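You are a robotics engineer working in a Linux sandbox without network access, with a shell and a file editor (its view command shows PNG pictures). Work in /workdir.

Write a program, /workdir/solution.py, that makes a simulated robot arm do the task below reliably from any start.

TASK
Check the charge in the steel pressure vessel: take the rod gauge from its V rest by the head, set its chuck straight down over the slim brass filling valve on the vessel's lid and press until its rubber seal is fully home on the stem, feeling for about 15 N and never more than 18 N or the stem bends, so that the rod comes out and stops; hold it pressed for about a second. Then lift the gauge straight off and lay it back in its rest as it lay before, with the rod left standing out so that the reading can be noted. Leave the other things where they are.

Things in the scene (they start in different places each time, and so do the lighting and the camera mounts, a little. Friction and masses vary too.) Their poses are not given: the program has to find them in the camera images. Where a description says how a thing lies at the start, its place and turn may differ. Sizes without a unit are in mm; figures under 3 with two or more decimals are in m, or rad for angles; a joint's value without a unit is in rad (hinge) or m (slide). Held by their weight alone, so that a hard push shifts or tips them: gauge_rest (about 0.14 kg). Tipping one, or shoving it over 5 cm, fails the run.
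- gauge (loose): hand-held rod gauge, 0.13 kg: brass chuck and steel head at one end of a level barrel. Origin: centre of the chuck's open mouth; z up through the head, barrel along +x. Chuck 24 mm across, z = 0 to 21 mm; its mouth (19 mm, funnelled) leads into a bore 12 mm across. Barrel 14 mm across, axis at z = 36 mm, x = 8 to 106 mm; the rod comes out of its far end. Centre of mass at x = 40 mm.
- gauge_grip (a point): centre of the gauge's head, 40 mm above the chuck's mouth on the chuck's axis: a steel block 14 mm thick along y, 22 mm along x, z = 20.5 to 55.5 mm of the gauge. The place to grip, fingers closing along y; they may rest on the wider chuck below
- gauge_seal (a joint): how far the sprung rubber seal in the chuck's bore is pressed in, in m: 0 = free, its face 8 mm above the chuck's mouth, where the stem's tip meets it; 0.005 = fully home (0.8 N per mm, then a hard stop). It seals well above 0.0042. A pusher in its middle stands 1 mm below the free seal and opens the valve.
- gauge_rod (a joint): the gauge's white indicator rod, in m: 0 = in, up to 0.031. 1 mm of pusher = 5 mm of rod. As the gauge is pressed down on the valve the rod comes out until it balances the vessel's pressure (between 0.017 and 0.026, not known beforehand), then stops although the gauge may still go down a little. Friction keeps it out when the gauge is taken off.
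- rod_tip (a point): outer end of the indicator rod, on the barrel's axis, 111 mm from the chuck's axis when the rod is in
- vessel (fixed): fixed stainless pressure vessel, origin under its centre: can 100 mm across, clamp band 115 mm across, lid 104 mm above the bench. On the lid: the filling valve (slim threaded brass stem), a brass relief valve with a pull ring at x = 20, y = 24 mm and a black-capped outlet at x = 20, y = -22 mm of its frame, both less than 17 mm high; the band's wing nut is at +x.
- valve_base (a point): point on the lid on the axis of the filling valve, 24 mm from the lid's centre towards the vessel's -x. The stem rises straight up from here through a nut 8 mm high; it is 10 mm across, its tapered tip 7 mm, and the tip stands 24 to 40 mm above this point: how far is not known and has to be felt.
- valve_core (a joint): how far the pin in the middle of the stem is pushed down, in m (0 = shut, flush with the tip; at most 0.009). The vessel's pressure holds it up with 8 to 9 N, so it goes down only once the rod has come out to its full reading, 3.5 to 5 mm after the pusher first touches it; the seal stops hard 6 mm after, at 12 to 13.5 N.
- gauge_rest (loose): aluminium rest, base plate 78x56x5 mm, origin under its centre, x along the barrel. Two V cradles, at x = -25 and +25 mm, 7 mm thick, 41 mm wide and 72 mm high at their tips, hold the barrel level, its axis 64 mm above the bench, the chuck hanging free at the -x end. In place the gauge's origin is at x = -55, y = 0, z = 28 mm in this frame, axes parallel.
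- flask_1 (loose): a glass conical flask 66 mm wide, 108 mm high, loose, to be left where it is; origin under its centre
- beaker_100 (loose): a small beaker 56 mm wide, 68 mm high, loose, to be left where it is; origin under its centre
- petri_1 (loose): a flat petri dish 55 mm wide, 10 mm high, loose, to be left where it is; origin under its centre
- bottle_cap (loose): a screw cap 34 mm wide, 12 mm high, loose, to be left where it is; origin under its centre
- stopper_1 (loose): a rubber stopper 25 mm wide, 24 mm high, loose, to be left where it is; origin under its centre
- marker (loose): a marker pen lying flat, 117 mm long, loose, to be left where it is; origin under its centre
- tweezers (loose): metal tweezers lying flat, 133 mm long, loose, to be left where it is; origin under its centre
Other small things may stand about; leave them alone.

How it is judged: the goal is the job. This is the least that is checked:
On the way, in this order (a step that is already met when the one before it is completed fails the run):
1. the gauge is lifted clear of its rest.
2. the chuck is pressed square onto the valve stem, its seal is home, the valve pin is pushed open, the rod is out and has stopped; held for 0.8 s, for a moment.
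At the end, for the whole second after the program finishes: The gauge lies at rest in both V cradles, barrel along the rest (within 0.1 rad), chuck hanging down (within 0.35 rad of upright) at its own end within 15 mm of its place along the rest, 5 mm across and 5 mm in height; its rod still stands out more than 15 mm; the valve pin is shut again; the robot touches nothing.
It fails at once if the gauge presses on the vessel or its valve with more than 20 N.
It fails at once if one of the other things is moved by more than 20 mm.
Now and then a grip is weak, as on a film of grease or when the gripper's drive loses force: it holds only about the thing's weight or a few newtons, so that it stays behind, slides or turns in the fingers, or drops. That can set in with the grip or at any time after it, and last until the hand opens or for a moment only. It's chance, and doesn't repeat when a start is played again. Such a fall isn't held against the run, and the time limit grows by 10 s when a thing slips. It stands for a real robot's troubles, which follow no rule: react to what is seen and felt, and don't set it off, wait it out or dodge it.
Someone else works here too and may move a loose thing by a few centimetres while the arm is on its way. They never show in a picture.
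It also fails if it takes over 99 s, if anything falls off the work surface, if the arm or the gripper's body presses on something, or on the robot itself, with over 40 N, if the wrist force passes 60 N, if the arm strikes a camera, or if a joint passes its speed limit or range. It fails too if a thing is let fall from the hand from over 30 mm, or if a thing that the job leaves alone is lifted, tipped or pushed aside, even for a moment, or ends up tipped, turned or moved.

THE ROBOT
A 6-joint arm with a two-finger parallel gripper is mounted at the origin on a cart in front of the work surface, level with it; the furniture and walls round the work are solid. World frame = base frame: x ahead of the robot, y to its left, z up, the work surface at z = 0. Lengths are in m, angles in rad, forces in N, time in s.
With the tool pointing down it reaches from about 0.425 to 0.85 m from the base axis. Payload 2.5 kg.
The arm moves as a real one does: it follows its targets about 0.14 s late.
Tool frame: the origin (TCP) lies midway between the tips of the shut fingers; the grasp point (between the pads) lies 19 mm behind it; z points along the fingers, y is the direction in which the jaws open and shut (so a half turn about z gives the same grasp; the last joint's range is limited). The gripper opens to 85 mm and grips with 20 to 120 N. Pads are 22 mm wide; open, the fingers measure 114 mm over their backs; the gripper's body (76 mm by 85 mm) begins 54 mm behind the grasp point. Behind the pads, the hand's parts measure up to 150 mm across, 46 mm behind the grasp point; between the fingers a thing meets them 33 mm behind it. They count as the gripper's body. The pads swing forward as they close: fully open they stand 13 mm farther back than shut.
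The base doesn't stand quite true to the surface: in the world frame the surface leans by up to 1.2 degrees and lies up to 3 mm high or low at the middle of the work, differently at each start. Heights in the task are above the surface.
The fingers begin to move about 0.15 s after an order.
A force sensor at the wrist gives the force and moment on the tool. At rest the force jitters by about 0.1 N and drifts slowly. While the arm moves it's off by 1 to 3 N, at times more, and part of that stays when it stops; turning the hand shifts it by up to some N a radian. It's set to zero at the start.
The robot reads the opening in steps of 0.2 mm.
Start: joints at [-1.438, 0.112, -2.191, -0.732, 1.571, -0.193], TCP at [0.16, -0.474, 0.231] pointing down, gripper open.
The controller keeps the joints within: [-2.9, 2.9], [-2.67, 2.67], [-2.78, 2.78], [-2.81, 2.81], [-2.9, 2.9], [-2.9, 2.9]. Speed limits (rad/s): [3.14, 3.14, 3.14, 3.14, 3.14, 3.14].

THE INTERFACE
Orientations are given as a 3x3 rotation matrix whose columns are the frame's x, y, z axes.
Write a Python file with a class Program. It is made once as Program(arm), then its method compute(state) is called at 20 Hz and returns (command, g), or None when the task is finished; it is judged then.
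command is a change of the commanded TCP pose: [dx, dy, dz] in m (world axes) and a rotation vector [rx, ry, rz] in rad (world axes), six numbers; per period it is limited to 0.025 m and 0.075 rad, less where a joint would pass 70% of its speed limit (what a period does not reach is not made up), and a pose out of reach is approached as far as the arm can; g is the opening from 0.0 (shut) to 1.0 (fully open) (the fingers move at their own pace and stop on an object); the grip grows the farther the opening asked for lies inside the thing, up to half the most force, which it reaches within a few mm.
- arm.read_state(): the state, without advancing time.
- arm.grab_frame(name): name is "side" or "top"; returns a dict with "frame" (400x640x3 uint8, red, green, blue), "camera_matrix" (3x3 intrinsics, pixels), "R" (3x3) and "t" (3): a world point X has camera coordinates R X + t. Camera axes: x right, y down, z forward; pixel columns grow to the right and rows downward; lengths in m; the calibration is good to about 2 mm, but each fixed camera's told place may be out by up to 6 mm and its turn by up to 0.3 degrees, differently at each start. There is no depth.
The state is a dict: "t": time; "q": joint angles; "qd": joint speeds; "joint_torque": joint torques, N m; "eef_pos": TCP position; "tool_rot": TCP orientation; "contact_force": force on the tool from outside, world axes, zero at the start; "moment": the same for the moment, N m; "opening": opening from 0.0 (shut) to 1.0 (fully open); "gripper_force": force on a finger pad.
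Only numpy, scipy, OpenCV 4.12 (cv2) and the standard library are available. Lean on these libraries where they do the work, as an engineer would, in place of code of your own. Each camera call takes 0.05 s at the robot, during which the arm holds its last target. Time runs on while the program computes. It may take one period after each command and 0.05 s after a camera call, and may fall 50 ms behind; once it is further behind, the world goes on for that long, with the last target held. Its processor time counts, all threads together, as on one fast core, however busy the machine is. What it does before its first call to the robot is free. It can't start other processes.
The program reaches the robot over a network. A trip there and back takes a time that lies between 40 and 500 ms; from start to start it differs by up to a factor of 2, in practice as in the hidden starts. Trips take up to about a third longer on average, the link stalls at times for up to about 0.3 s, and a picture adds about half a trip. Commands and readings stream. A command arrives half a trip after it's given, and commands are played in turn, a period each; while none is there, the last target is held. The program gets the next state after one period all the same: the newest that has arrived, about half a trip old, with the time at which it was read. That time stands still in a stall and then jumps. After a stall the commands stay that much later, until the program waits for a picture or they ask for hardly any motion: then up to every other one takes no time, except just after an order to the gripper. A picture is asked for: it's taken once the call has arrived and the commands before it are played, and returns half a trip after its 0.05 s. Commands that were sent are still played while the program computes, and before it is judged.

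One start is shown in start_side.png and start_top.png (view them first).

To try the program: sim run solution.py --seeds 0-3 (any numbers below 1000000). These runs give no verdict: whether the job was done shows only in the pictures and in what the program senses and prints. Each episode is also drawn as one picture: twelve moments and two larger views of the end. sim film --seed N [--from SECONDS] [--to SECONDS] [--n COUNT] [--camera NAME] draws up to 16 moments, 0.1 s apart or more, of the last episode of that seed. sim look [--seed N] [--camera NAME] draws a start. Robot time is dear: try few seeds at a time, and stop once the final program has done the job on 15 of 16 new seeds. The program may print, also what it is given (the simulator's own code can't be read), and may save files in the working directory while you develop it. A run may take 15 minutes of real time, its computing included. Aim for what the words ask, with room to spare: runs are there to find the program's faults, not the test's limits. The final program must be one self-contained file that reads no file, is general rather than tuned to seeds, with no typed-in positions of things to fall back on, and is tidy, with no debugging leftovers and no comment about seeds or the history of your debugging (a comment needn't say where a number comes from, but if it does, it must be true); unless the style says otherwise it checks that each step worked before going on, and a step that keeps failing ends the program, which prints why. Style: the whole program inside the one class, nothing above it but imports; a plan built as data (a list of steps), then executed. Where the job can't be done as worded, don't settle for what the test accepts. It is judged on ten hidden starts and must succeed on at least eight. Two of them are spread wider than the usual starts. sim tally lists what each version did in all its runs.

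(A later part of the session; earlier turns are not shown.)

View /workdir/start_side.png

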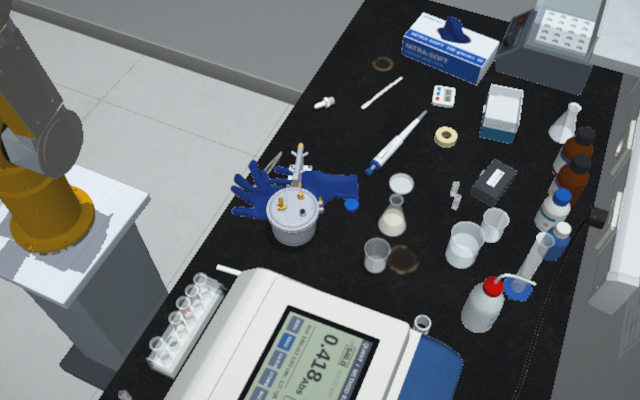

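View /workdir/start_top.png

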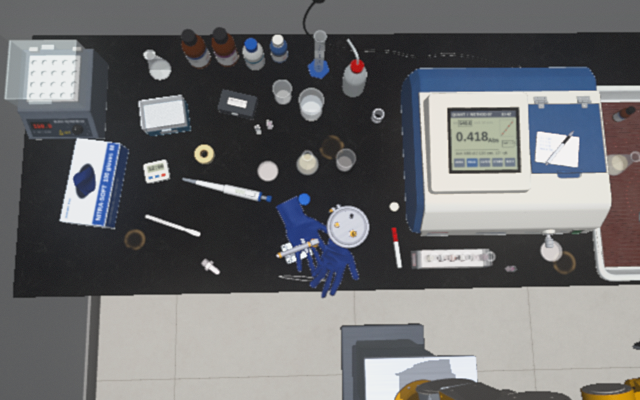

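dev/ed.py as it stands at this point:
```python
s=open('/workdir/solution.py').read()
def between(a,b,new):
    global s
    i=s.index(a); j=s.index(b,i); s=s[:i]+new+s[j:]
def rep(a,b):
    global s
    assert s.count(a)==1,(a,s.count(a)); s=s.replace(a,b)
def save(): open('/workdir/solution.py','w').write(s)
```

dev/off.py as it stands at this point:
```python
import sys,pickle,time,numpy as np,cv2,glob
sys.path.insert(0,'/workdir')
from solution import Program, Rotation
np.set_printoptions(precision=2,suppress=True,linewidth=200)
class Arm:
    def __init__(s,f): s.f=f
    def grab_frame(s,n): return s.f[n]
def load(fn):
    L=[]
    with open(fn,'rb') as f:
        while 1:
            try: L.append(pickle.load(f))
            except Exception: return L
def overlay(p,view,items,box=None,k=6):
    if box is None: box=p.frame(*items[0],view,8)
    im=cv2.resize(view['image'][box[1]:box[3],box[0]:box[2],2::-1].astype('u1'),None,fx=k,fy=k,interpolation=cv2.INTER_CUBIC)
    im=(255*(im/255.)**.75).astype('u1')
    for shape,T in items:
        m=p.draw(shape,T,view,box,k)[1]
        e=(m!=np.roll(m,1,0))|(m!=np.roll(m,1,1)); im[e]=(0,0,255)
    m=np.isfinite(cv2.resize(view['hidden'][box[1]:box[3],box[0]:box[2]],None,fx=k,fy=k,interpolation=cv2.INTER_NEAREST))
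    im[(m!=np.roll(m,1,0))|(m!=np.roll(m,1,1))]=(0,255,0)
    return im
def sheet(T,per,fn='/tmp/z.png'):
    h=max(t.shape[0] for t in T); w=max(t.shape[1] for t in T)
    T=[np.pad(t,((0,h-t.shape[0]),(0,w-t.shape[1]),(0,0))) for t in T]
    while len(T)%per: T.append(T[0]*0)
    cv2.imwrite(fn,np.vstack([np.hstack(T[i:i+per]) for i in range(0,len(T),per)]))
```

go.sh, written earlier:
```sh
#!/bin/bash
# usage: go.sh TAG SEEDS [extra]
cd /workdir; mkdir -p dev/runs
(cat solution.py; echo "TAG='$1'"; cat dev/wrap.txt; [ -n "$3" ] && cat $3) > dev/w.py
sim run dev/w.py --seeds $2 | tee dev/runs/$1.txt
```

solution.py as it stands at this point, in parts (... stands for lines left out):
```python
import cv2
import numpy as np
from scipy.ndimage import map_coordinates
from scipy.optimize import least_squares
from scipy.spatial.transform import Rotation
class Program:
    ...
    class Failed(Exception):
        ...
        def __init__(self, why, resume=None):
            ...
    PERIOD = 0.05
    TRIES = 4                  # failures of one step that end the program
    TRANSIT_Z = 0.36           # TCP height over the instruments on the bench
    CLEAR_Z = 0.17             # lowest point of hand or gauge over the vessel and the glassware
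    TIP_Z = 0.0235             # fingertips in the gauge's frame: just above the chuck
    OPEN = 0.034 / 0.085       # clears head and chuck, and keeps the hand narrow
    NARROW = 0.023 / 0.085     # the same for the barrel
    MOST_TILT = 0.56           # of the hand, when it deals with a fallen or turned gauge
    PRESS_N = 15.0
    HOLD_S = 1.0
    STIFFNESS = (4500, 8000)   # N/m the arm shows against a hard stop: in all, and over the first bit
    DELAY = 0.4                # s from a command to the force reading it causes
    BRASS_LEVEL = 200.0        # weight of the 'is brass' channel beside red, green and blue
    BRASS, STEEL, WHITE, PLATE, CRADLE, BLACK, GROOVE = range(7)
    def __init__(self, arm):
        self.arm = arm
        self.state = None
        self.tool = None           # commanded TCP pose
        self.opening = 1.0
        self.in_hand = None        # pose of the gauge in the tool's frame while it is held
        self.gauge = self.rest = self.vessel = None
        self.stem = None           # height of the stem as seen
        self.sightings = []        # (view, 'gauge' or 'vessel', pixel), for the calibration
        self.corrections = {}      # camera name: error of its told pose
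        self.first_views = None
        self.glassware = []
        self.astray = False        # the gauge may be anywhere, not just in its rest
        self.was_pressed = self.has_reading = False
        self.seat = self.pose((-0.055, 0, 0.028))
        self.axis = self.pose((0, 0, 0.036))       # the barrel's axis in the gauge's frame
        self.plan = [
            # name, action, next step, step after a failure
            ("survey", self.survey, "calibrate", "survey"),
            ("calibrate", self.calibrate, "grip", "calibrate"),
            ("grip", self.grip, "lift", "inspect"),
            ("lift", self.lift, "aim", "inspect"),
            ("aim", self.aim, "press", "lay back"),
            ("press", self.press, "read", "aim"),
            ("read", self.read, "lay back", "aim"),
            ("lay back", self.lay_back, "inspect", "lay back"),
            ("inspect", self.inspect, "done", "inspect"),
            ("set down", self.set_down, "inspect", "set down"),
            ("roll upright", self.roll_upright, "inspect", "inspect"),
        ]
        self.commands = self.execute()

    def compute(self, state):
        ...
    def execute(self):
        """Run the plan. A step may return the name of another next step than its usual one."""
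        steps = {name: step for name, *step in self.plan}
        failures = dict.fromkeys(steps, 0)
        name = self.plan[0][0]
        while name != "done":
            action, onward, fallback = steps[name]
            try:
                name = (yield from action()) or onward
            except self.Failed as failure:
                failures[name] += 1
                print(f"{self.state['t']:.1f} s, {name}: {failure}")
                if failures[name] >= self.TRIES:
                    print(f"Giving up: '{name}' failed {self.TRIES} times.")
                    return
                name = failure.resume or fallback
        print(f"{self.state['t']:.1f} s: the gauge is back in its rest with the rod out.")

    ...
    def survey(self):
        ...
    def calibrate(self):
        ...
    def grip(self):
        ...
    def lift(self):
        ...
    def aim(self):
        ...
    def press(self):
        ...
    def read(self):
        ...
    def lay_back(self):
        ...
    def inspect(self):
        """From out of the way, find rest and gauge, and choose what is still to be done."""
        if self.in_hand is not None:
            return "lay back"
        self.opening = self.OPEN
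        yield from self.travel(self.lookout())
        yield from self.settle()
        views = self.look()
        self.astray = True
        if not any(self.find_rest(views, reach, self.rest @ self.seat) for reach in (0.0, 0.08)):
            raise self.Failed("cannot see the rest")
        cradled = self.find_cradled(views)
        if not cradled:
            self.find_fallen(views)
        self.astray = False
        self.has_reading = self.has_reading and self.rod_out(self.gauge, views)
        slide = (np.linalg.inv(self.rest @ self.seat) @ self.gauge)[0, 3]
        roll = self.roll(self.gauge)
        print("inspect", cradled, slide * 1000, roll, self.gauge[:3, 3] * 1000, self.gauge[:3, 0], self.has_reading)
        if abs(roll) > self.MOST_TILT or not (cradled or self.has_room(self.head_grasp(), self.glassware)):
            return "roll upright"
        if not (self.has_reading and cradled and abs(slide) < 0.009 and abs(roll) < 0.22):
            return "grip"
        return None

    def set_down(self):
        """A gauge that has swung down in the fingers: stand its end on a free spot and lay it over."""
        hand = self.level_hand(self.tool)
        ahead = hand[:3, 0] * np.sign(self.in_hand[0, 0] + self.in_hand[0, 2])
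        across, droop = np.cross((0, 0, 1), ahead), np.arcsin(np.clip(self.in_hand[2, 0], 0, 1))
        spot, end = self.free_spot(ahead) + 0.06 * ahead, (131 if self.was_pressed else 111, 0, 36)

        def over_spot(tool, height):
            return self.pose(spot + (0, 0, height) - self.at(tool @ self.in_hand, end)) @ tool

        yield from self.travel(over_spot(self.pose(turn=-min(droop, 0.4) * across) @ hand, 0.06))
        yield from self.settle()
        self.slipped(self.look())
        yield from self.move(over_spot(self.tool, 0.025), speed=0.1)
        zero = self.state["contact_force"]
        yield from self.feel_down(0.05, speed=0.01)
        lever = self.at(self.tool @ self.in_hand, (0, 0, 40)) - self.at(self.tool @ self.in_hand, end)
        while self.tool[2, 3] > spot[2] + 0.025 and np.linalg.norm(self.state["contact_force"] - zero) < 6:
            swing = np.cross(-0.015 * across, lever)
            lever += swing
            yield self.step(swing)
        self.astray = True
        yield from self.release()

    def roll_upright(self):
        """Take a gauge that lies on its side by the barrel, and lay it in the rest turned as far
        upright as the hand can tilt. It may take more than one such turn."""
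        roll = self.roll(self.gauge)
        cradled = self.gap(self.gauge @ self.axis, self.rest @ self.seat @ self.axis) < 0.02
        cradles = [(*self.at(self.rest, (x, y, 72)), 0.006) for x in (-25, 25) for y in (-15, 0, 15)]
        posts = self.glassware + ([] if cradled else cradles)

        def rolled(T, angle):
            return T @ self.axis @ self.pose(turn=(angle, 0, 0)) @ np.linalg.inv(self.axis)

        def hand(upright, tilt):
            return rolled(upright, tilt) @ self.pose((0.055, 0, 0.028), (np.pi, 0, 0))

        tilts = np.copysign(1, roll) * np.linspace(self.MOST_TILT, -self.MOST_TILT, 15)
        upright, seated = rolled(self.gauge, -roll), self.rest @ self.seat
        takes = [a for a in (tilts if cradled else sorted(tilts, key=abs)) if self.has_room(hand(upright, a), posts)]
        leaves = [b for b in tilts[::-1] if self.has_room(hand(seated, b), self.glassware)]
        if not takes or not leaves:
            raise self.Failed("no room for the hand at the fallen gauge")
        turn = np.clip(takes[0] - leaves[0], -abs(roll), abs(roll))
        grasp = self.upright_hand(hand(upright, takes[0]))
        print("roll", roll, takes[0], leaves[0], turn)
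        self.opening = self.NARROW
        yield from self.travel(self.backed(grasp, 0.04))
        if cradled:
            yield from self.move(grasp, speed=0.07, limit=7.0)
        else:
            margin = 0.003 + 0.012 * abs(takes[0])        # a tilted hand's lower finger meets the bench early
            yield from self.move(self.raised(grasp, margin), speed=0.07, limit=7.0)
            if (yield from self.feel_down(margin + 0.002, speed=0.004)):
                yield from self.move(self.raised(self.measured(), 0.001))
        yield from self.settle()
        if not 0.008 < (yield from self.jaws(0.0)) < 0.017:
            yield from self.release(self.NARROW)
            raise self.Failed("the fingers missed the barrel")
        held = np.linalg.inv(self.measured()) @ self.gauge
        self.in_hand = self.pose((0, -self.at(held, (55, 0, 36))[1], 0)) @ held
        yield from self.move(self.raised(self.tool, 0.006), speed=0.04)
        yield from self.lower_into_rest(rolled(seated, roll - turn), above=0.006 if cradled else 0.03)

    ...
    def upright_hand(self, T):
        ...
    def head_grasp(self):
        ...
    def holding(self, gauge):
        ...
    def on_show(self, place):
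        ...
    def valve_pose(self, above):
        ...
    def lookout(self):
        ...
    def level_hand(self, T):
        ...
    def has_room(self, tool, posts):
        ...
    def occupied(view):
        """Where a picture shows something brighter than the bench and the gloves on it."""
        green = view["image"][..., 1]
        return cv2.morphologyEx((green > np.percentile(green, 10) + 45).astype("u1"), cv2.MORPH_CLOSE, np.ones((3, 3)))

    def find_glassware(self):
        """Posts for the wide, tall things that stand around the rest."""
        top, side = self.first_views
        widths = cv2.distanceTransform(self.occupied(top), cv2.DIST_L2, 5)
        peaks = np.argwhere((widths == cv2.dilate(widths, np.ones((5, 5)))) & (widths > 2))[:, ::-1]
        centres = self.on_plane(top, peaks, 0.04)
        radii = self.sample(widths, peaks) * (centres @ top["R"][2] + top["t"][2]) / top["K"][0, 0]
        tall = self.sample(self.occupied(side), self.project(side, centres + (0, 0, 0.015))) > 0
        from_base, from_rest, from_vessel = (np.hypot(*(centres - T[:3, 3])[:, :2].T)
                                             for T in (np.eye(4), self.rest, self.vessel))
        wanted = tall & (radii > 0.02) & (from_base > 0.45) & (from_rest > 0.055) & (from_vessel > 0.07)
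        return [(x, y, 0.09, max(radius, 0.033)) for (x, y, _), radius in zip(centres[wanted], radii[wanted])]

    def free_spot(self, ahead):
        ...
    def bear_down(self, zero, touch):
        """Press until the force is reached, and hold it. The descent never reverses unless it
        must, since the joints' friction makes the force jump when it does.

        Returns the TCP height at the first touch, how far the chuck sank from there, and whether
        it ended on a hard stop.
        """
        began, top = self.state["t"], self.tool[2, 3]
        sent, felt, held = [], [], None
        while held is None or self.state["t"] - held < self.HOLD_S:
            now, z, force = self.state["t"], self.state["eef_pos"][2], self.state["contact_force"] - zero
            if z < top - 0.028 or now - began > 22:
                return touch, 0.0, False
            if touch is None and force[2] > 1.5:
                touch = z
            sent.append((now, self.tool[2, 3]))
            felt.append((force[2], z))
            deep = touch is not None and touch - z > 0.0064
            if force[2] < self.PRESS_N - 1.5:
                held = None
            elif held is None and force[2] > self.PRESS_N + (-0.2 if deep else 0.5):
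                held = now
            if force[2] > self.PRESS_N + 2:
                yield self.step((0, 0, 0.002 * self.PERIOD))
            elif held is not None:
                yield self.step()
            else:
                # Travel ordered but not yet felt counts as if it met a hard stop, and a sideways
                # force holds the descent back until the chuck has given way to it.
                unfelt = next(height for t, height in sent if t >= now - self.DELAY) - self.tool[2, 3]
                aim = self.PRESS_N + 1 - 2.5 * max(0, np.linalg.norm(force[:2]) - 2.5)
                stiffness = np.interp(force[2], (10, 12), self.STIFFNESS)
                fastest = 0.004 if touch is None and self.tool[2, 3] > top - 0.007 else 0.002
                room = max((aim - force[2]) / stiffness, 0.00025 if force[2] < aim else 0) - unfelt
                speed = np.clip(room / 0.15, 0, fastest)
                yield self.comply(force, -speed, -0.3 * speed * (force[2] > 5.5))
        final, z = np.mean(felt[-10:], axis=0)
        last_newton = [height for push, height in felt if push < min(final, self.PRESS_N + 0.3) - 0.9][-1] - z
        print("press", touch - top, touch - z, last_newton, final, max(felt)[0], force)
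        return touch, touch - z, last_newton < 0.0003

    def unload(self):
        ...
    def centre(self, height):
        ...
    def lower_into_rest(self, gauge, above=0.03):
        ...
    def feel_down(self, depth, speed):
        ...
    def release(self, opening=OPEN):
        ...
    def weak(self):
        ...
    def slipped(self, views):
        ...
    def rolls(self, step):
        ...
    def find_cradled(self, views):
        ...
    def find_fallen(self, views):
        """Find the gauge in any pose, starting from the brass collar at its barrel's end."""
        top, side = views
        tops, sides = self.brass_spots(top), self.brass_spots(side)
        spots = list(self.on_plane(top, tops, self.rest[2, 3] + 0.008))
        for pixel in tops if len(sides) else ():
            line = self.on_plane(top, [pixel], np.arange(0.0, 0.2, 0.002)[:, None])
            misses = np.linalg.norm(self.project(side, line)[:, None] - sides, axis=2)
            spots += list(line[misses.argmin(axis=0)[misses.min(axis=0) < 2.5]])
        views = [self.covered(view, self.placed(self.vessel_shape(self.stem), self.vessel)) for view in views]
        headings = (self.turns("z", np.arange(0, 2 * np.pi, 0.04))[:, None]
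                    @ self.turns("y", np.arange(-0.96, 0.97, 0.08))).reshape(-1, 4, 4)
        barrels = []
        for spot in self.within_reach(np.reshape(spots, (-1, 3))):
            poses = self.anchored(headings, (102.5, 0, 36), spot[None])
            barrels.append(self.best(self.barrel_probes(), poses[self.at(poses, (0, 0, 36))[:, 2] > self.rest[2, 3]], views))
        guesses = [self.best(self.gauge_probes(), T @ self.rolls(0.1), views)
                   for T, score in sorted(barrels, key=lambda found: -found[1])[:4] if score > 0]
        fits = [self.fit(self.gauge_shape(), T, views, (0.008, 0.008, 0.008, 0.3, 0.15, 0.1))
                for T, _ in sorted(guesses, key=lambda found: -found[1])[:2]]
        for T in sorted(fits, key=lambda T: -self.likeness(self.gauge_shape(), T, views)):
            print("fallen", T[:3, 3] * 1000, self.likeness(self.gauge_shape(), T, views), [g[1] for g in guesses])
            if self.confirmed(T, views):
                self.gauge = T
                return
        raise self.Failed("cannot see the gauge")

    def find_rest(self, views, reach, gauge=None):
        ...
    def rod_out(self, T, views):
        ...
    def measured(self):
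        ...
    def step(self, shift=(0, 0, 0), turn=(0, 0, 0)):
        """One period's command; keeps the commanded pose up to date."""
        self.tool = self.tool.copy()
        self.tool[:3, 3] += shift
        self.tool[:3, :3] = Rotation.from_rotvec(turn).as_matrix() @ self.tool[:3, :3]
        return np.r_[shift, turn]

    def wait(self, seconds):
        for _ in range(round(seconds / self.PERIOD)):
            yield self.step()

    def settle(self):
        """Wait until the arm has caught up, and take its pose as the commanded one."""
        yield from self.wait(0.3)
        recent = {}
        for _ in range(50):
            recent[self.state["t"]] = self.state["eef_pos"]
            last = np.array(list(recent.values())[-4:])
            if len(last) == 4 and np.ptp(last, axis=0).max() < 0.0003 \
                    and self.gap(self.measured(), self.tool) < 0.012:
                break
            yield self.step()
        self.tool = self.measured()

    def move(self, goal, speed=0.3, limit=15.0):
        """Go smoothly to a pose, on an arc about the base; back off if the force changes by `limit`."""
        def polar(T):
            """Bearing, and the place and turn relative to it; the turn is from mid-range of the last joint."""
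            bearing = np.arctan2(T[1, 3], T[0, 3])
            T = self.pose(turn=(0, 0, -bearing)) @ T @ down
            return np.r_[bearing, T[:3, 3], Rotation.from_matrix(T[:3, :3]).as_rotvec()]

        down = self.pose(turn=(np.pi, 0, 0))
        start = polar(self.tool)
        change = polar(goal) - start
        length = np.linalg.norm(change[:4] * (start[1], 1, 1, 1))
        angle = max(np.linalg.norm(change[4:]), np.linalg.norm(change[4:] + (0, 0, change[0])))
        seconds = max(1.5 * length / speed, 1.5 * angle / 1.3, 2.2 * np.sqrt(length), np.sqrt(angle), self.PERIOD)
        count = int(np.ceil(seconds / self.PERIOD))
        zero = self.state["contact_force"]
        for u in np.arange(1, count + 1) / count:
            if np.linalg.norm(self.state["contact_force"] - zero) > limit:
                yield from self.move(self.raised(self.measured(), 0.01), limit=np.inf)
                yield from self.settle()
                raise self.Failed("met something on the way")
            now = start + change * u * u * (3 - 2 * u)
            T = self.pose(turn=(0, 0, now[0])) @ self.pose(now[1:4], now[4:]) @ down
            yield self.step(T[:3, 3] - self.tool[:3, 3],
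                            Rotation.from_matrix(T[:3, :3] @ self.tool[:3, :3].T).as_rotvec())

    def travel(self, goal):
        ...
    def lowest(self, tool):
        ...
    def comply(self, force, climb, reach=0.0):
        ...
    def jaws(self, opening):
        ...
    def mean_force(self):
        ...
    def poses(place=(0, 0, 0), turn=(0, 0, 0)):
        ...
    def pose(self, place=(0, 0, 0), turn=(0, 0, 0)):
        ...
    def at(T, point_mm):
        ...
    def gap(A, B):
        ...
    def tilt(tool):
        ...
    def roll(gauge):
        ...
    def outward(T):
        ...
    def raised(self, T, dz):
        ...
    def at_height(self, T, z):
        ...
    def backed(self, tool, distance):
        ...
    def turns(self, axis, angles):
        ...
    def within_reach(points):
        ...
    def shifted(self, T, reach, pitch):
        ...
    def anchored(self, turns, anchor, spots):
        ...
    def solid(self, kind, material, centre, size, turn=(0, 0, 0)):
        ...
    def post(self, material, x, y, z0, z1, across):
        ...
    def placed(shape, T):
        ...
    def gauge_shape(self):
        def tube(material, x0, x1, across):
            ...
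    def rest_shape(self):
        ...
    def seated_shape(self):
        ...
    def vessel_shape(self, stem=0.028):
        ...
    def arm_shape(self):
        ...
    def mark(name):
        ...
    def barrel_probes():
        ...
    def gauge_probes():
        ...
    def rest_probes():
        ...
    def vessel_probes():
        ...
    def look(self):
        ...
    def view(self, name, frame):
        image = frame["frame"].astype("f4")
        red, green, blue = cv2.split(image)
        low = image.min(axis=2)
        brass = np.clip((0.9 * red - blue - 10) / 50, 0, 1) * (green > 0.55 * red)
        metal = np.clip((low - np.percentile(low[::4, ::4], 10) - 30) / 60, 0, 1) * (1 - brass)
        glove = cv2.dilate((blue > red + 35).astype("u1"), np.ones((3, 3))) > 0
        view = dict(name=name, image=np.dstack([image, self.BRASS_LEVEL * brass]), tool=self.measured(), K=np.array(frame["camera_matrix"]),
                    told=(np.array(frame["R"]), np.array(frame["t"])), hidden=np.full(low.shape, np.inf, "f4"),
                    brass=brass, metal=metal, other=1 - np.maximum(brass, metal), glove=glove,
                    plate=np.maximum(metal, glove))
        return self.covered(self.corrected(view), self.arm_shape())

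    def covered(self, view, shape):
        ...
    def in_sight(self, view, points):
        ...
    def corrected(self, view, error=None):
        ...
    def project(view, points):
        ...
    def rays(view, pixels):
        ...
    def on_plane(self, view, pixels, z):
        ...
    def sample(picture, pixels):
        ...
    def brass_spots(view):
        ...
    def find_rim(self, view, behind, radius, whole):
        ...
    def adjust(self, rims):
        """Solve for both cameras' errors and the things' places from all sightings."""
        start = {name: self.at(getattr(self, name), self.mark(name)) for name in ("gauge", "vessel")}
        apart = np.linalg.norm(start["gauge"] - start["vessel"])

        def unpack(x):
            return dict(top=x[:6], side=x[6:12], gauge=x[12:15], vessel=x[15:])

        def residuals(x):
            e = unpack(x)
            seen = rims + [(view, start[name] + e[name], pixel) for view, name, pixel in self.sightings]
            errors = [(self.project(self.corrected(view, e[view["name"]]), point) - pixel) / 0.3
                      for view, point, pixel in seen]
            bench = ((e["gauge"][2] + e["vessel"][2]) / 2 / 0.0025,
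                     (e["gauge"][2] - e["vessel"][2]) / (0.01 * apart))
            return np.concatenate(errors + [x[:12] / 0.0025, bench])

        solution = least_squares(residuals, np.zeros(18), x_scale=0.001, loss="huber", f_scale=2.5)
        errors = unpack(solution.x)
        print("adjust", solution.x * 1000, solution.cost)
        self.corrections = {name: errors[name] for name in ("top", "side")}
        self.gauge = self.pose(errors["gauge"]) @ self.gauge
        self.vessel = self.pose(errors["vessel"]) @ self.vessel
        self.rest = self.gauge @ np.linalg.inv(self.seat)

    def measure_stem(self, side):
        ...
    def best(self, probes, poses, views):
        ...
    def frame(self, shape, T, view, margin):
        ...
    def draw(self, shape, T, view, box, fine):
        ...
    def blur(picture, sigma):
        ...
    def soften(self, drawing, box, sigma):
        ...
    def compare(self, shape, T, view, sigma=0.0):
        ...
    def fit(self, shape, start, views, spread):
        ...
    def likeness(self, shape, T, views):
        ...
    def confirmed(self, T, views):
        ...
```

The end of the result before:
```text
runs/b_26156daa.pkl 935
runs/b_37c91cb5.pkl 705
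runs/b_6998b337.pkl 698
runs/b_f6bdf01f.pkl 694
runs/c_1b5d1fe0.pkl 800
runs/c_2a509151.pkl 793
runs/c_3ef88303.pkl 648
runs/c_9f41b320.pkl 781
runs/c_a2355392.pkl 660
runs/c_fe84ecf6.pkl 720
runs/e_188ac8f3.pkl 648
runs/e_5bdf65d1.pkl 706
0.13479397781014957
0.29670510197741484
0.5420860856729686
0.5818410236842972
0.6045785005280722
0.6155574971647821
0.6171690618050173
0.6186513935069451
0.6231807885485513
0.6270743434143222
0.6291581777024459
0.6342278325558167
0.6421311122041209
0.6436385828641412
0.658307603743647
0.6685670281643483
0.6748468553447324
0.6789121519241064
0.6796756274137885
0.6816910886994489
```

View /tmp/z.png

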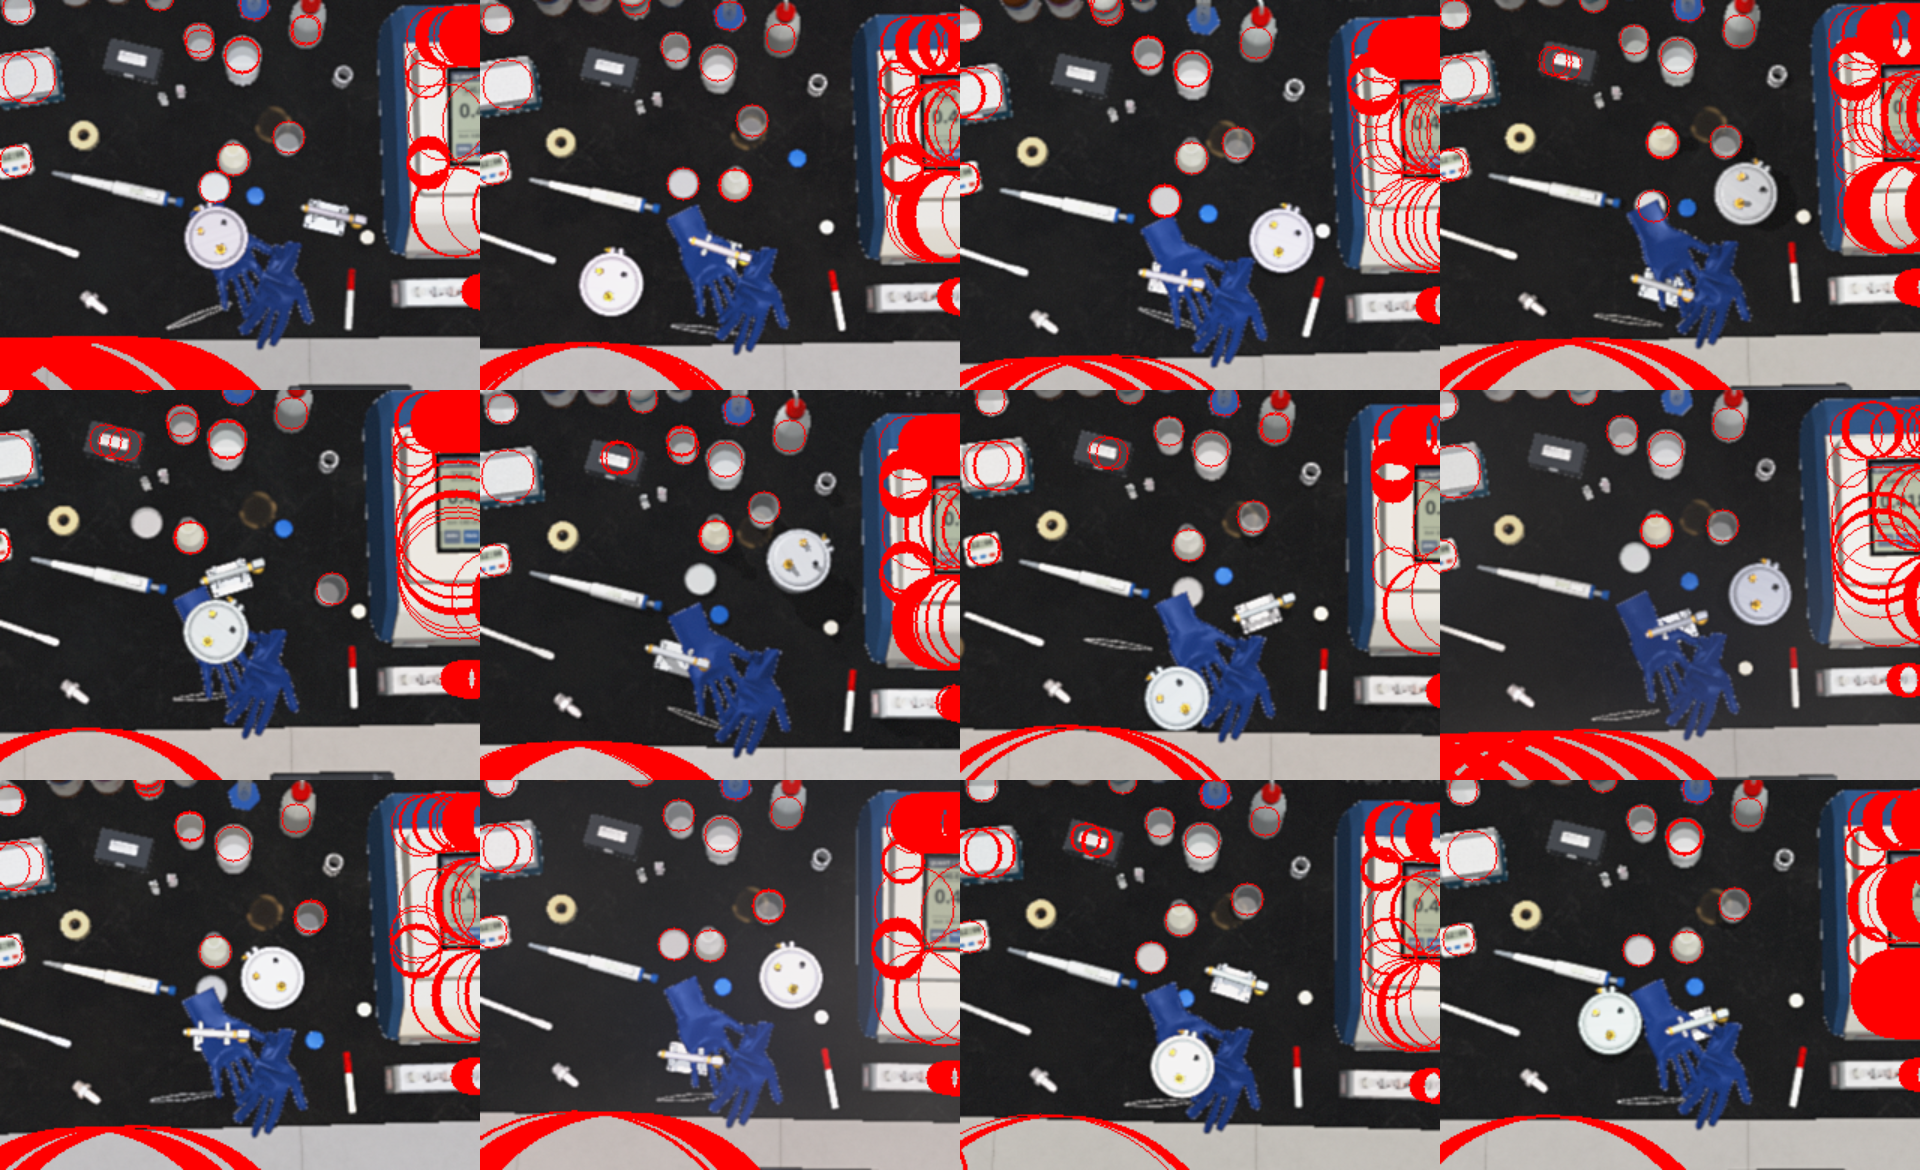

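```bash
cd /workdir/dev && cp ../solution.py sol_debug.py && cat > /tmp/e3.py <<'EOF'
import ed,re
from ed import *
rep('''        wanted = tall & (radii > 0.02) & (from_base > 0.45) & (from_rest > 0.055) & (from_vessel > 0.07)
''','''        wide = (radii > 0.02) & (radii < 0.07)
        wanted = tall & wide & (from_base > 0.45) & (from_rest > 0.055) & (from_vessel > 0.07)
''')
between('    def settle(self):','    def move(self','''    def guard(self):
        """Back off and fail if the force has changed by more than the last move allows."""
        zero, limit = self.allowed
        if np.linalg.norm(self.state["contact_force"] - zero) > limit:
            yield from self.move(self.raised(self.measured(), 0.01), limit=np.inf)
            yield from self.settle()
            raise self.Failed("met something on the way")

    def settle(self):
        """Wait until the arm has caught up with a move, and take its pose as the commanded one."""
        recent = {}
        for count in range(56):
            yield from self.guard()
            if count >= 6:
                recent[self.state["t"]] = self.state["eef_pos"]
            last = np.array(list(recent.values())[-4:])
            if len(last) == 4 and np.ptp(last, axis=0).max() < 0.0003 \\
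                    and self.gap(self.measured(), self.tool) < 0.012:
                break
            yield self.step()
        self.tool, self.allowed = self.measured(), (0.0, np.inf)

''')
between('    def wait(self, seconds):','    def guard(self)','')
between('''        zero = self.state["contact_force"]
        for u in np.arange(1, count''','''            now = start + change''','''        self.allowed = self.state["contact_force"], limit
        for u in np.arange(1, count + 1) / count:
            yield from self.guard()
''')
rep('''        self.opening = 1.0
''','''        self.opening = 1.0
        self.allowed = 0.0, np.inf  # force when the last move began, and by how much it may change
''')
rep("margin = 0.003 + 0.012 * abs(takes[0])        #","margin = 0.005 + 0.012 * abs(takes[0])     #")
rep('''        print("press", touch - top, touch - z, last_newton, final, max(felt)[0], force)
''','''        print(f"{self.state['t']:.1f} s: held at {final:.1f} N (at most {max(felt)[0]:.1f} N), "
              f"{(touch - z) * 1000:.1f} mm below the first touch.")
''')
ed.s=re.sub(r'\n *print\("(score|grip gap|inspect|roll|centre|felt|hold|slip|cradled|fallen|rest|rod|adjust|stem|shown)".*','',ed.s)
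rep('''        print(f"{self.state['t']:.1f} s: the gauge is back in its rest with the rod out.")
''','''        slide = (np.linalg.inv(self.rest @ self.seat) @ self.gauge)[0, 3]
        print(f"{self.state['t']:.1f} s: the gauge is back in its rest, {abs(slide) * 1000:.1f} mm "
              "from its first place along it, with the rod out.")
''')
rep('''        view = dict(name=name, image=np.dstack([image, self.BRASS_LEVEL * brass]), tool=self.measured(), K=np.array(frame["camera_matrix"]),
                    told=(np.array(frame["R"]), np.array(frame["t"])), hidden=np.full(low.shape, np.inf, "f4"),
''','''        view = dict(name=name, image=np.dstack([image, self.BRASS_LEVEL * brass]), tool=self.measured(),
                    K=np.array(frame["camera_matrix"]), told=(np.array(frame["R"]), np.array(frame["t"])),
                    hidden=np.full(low.shape, np.inf, "f4"),
''')
rep('''            barrels.append(self.best(self.barrel_probes(), poses[self.at(poses, (0, 0, 36))[:, 2] > self.rest[2, 3]], views))
''','''            above_bench = self.at(poses, (0, 0, 36))[:, 2] > self.rest[2, 3]
            barrels.append(self.best(self.barrel_probes(), poses[above_bench], views))
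''')
rep('''        return cv2.morphologyEx((green > np.percentile(green, 10) + 45).astype("u1"), cv2.MORPH_CLOSE, np.ones((3, 3)))
''','''        bright = (green > np.percentile(green, 10) + 45).astype("u1")
        return cv2.morphologyEx(bright, cv2.MORPH_CLOSE, np.ones((3, 3)))
''')
rep('''        solution = least_squares(residuals, np.zeros(18), x_scale=0.001, loss="huber", f_scale=2.5)
        errors = unpack(solution.x)
''','''        errors = unpack(least_squares(residuals, np.zeros(18), x_scale=0.001, loss="huber", f_scale=2.5).x)
''')
save()
EOF
PYTHONPATH=. python3 /tmp/e3.py; cd ..; grep -n 'print(' solution.py; grep -n 'self.wait' solution.py; awk 'length>120{print FILENAME":"NR": "length}' solution.py; python3 -m pyflakes solution.py 2>&1 | head
cd dev; cat > t12.py <<'EOF'
from off import *
for fn in sorted(glob.glob('runs/[cdek]_*.pkl')):
    S=[x for x in load(fn) if x[0]=='st' and x[1]=='lay back']
    if not S: continue
    F=np.array([x[2]['contact_force'] for x in S]); z=np.array([x[3][2,3] for x in S])
    i=np.argmin(z); j=np.where(z[:i]>z[i]+0.033)[0][-1]
    print(fn, np.linalg.norm(F[j:i]-F[j],axis=1).max().round(1), np.ptp(F[j-5:i],axis=0))
EOF
python3 t12.py
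```

```text
93:                print(f"{self.state['t']:.1f} s, {name}: {failure}")
95:                    print(f"Giving up: '{name}' failed {self.TRIES} times.")
99:        print(f"{self.state['t']:.1f} s: the gauge is back in its rest, {abs(slide) * 1000:.1f} mm "
454:        print(f"{self.state['t']:.1f} s: held at {final:.1f} N (at most {max(felt)[0]:.1f} N), "
runs/c_1b5d1fe0.pkl 3.6 [1.52 2.4  3.57]
runs/c_2a509151.pkl 2.6 [2.51 1.63 3.68]
runs/c_3ef88303.pkl 3.6 [1.45 1.91 3.76]
runs/c_9f41b320.pkl 3.1 [1.78 2.55 3.19]
runs/c_a2355392.pkl 1.9 [2.1  1.64 2.89]
runs/c_fe84ecf6.pkl 3.2 [1.69 2.26 2.3 ]
runs/d_9f41b320.pkl 3.0 [2.26 1.95 3.24]
runs/d_a2355392.pkl 2.6 [2.19 2.12 2.82]
runs/d_fe84ecf6.pkl 2.5 [2.41 2.23 3.2 ]
runs/e_5bdf65d1.pkl 3.8 [2.56 1.75 3.76]
runs/k_43c6f6d5.pkl 3.2 [2.26 1.68 2.94]
```

```bash
cd /workdir && sim run solution.py --seeds 100-103 2>&1 | tee dev/runs/final1.txt
```

```text
seed 100: ran (62.69 s, 1.36 s of it while the program computed)
  peaks (forces smoothed over 0.04 s; joint_speed as a share of its limit): {'wrist_N': 14.64, 'joint_speed': 0.39}
  printed:
    17.3 s, lift: the grip did not hold
    45.1 s: held at 15.2 N (at most 15.3 N), 6.7 mm below the first touch.
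    60.5 s: the gauge is back in its rest, 1.2 mm from its first place along it, with the rod out.
seed 101: ran (69.98 s, 1.14 s of it while the program computed)
  peaks (forces smoothed over 0.04 s; joint_speed as a share of its limit): {'wrist_N': 3.69, 'joint_speed': 0.28}
  printed:
    19.1 s, grip: the fingers closed to 21 mm, not on the head
    35.6 s, grip: the fingers closed to 21 mm, not on the head
    52.0 s, grip: the fingers closed to 21 mm, not on the head
    68.4 s, grip: the fingers closed to 20 mm, not on the head
    Giving up: 'grip' failed 4 times.
seed 102: ran (49.84 s, 1.32 s of it while the program computed)
  peaks (forces smoothed over 0.04 s; joint_speed as a share of its limit): {'wrist_N': 15.36, 'joint_speed': 0.29}
  printed:
    31.5 s: held at 15.7 N (at most 15.8 N), 6.7 mm below the first touch.
    47.5 s: the gauge is back in its rest, 0.4 mm from its first place along it, with the rod out.
seed 103: ran (46.99 s, 1.02 s of it while the program computed)
  peaks (forces smoothed over 0.04 s; joint_speed as a share of its limit): {'wrist_N': 15.1, 'joint_speed': 0.32}
  printed:
    29.9 s: held at 15.6 N (at most 15.7 N), 6.7 mm below the first touch.
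    44.8 s: the gauge is back in its rest, 0.3 mm from its first place along it, with the rod out.
seed 100 drawn, picture: /workdir/pics/film_32_100.png
seed 101 drawn, picture: /workdir/pics/film_32_101.png
seed 102 drawn, picture: /workdir/pics/film_32_102.png
seed 103 drawn, picture: /workdir/pics/film_32_103.png
4 run
```

View /workdir/pics/film_32_101.png

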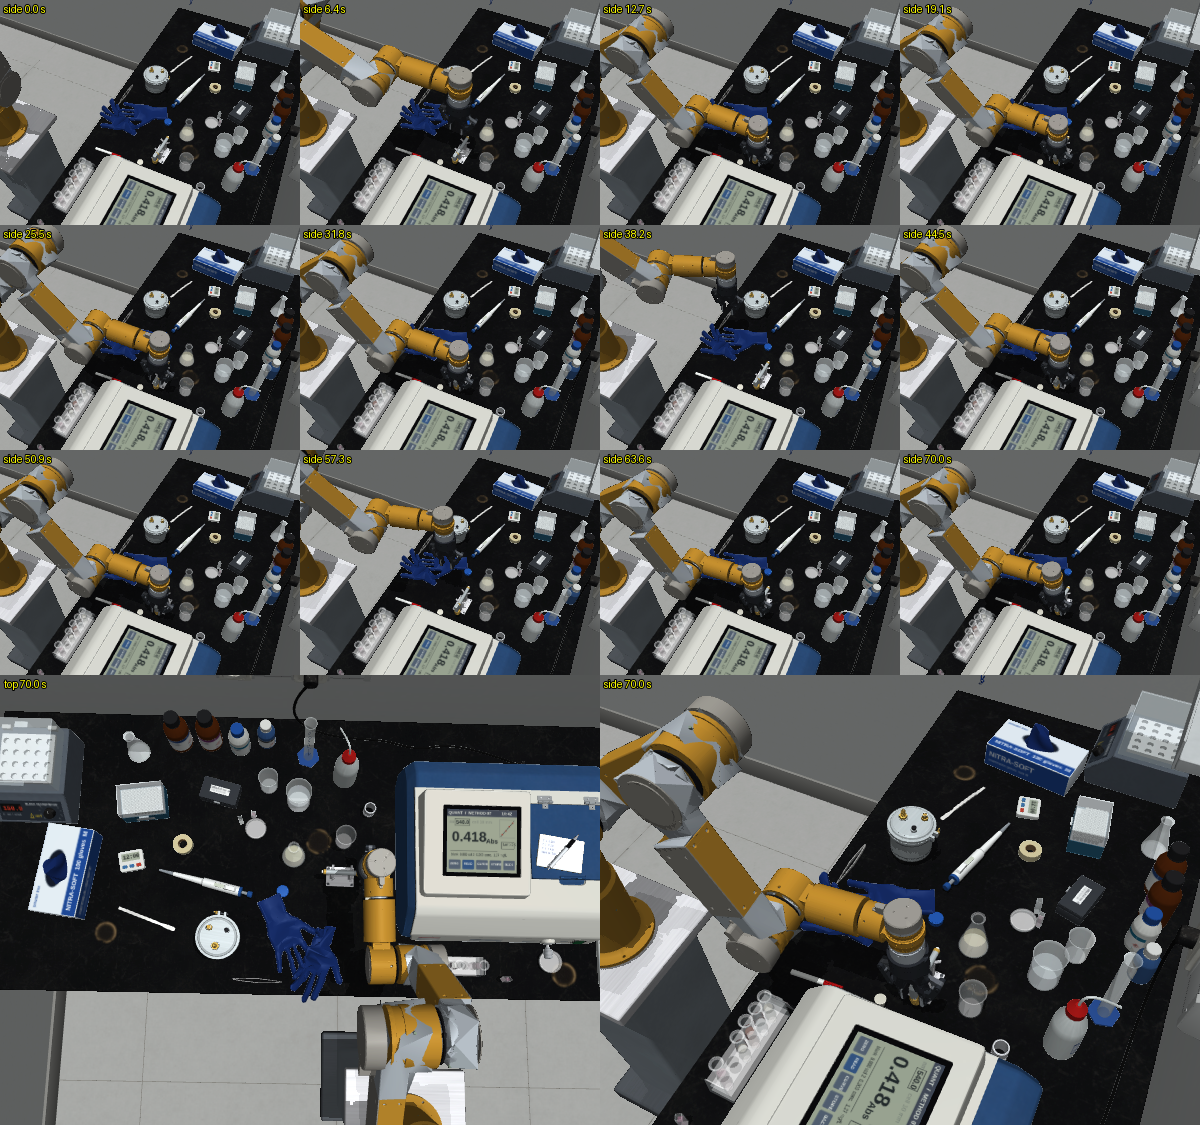

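```bash
cd /workdir && cat > dev/inj_short.txt <<'EOF'
_B2=Program
class Program(_B2):
    def compute(self,state):
        if state['t']>19: return None
        return super().compute(state)
    def jaws(self,o):
        w=yield from super().jaws(o)
        print('jaws',o,w*1000,self.state['eef_pos']*1000,self.gauge[:3,3]*1000,self.state['gripper_force'],self.state['contact_force'])
        return w
    def adjust(self,rims):
        super().adjust(rims); print('adj',len(rims),{k:v*1000 for k,v in self.corrections.items()},self.gauge[:3,3]*1000,self.vessel[:3,3]*1000)
EOF
dev/go.sh l 101 dev/inj_short.txt; cat dev/pv.py
```

```text
seed 101: ran (20.63 s, 0.46 s of it while the program computed)
  peaks (forces smoothed over 0.04 s; joint_speed as a share of its limit): {'wrist_N': 3.53, 'joint_speed': 0.28}
  printed:
    [0.0] survey
    /workdir/dev/runs/l_092f6d71.pkl
    [0.0] calibrate
    adj 2 {'top': array([ 0.29,  0.14, -3.  , -0.05, -2.42,  0.77]), 'side': array([-0.77, -8.72,  1.4 ,  1.14, -1.71,  0.12])} [662.66 119.46   9.94] [489.36 499.36 -26.58]
    [7.0] grip
    jaws 0.0 21.283840749414523 [662.89 119.24  33.32] [662.66 119.46   9.94] 58.58293806348229 [ 0.39 -0.94  0.55]
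    jaws 0.4 34.09355971896956 [662.78 119.29  33.19] [662.66 119.46   9.94] 0.0 [ 0.13 -1.12 -0.01]
    jaws 0.0 21.086768149882904 [662.89 119.21  35.92] [662.66 119.46   9.94] 58.09456475559273 [ 0.08 -1.07  0.78]
    jaws 0.4 34.09355971896956 [662.69 119.23  35.71] [662.66 119.46   9.94] 0.0 [-0.1  -1.2   0.09]
    jaws 0.0 20.692622950819672 [662.86 119.24  38.42] [662.66 119.46   9.94] 58.370063877137 [ 0.14 -0.91  0.82]
    jaws 0.4 34.09355971896956 [662.72 119.26  38.29] [662.66 119.46   9.94] 0.0 [-0.08 -1.14  0.11]
    18.8 s, grip: the fingers closed to 21 mm, not on the head
    [18.8] inspect
seed 101 drawn, picture: /workdir/pics/film_33_101.png
1 run
from off import *
L=load(sys.argv[1]); T=[]
for x in L:
    if x[0]!='pic' or x[1] in('survey',): continue
    _,cur,name,frame,st,d=x
    p=Program(None); p.state=st
    for k,v in d.items(): setattr(p,k,v)
    v=p.view(name,frame)
    G=p.gauge if p.in_hand is None else p.measured()@p.in_hand
    if G is None: continue
    c=p.project(v,p.at(G,(40,0,20))).astype(int); box=np.r_[c-(40,45),c+(40,45)]
    items=[(p.gauge_shape(),G)]+([(p.rest_shape(),p.rest)] if p.rest is not None else [])
    im=overlay(p,v,items if len(sys.argv)<3 else [],box,4); cv2.putText(im,f"{cur} {st['t']:.1f}",(3,15),0,.6,(0,255,255),2); T.append(im)
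sheet(T,6)
```

```bash
cd /workdir/dev && cat > t13.py <<'EOF'
from off import *
L=load(sys.argv[1]); P=[x for x in L if x[0]=='pic']
p=Program(Arm({P[0][2]:P[0][3],P[1][2]:P[1][3]})); p.state=P[0][4]; p.tool=p.measured()
list(p.survey())
T=[]
for v,name,px in p.sightings:
    print(v['name'],name,px)
p.arm=Arm({P[2][2]:P[2][3],P[3][2]:P[3][3]}); p.state=P[2][4]
top,side=p.look()
for v,b,r,w in((top,.2785,.0318,True),(side,.1736,.0315,False)):
    (_,c,px),=p.find_rim(v,b,r,w); m=p.project(v,c); print(v['name'],px-m)
    Tt=v['tool']; a=np.arange(0,6.3,.2); rim=p.project(v,c+r*np.c_[np.cos(a),np.sin(a)]@Tt[:3,:2].T)
    box=np.r_[m-45,m+45].astype(int); k=6
    im=cv2.resize(v['image'][box[1]:box[3],box[0]:box[2],2::-1].astype('u1'),None,fx=k,fy=k,interpolation=cv2.INTER_CUBIC)
    for q in rim:
        cv2.circle(im,tuple(((q-box[:2]+.5)*k).astype(int)),2,(0,255,0),-1)
        cv2.circle(im,tuple(((q+px-m-box[:2]+.5)*k).astype(int)),2,(0,0,255),-1)
    T.append(im)
for v,name,px in p.sightings:
    G=getattr(p,name); sh=p.vessel_shape() if name=='vessel' else p.seated_shape()
    m=p.project(v,p.at(G,p.mark(name))); print(v['name'],name,px-m)
    K=v['K'].copy(); K[:2,2]+=px-m
    T.append(overlay(p,dict(v,K=K),[(sh,G)],np.r_[px-45,px+45].astype(int)))
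sheet(T,3)
EOF
OMP_NUM_THREADS=1 python3 t13.py runs/l_092f6d71.pkl
```

View /tmp/z.png

```text
side vessel [337.94 120.97]
top vessel [244.26 238.27]
side gauge [346.69 259.08]
top gauge [362.73 181.65]
top [-0.5  0. ]
side [-1.42 -6.16]
side vessel [-0.75  4.28]
top vessel [0. 0.]
side gauge [-1.2   1.84]
top gauge [0. 0.]
```

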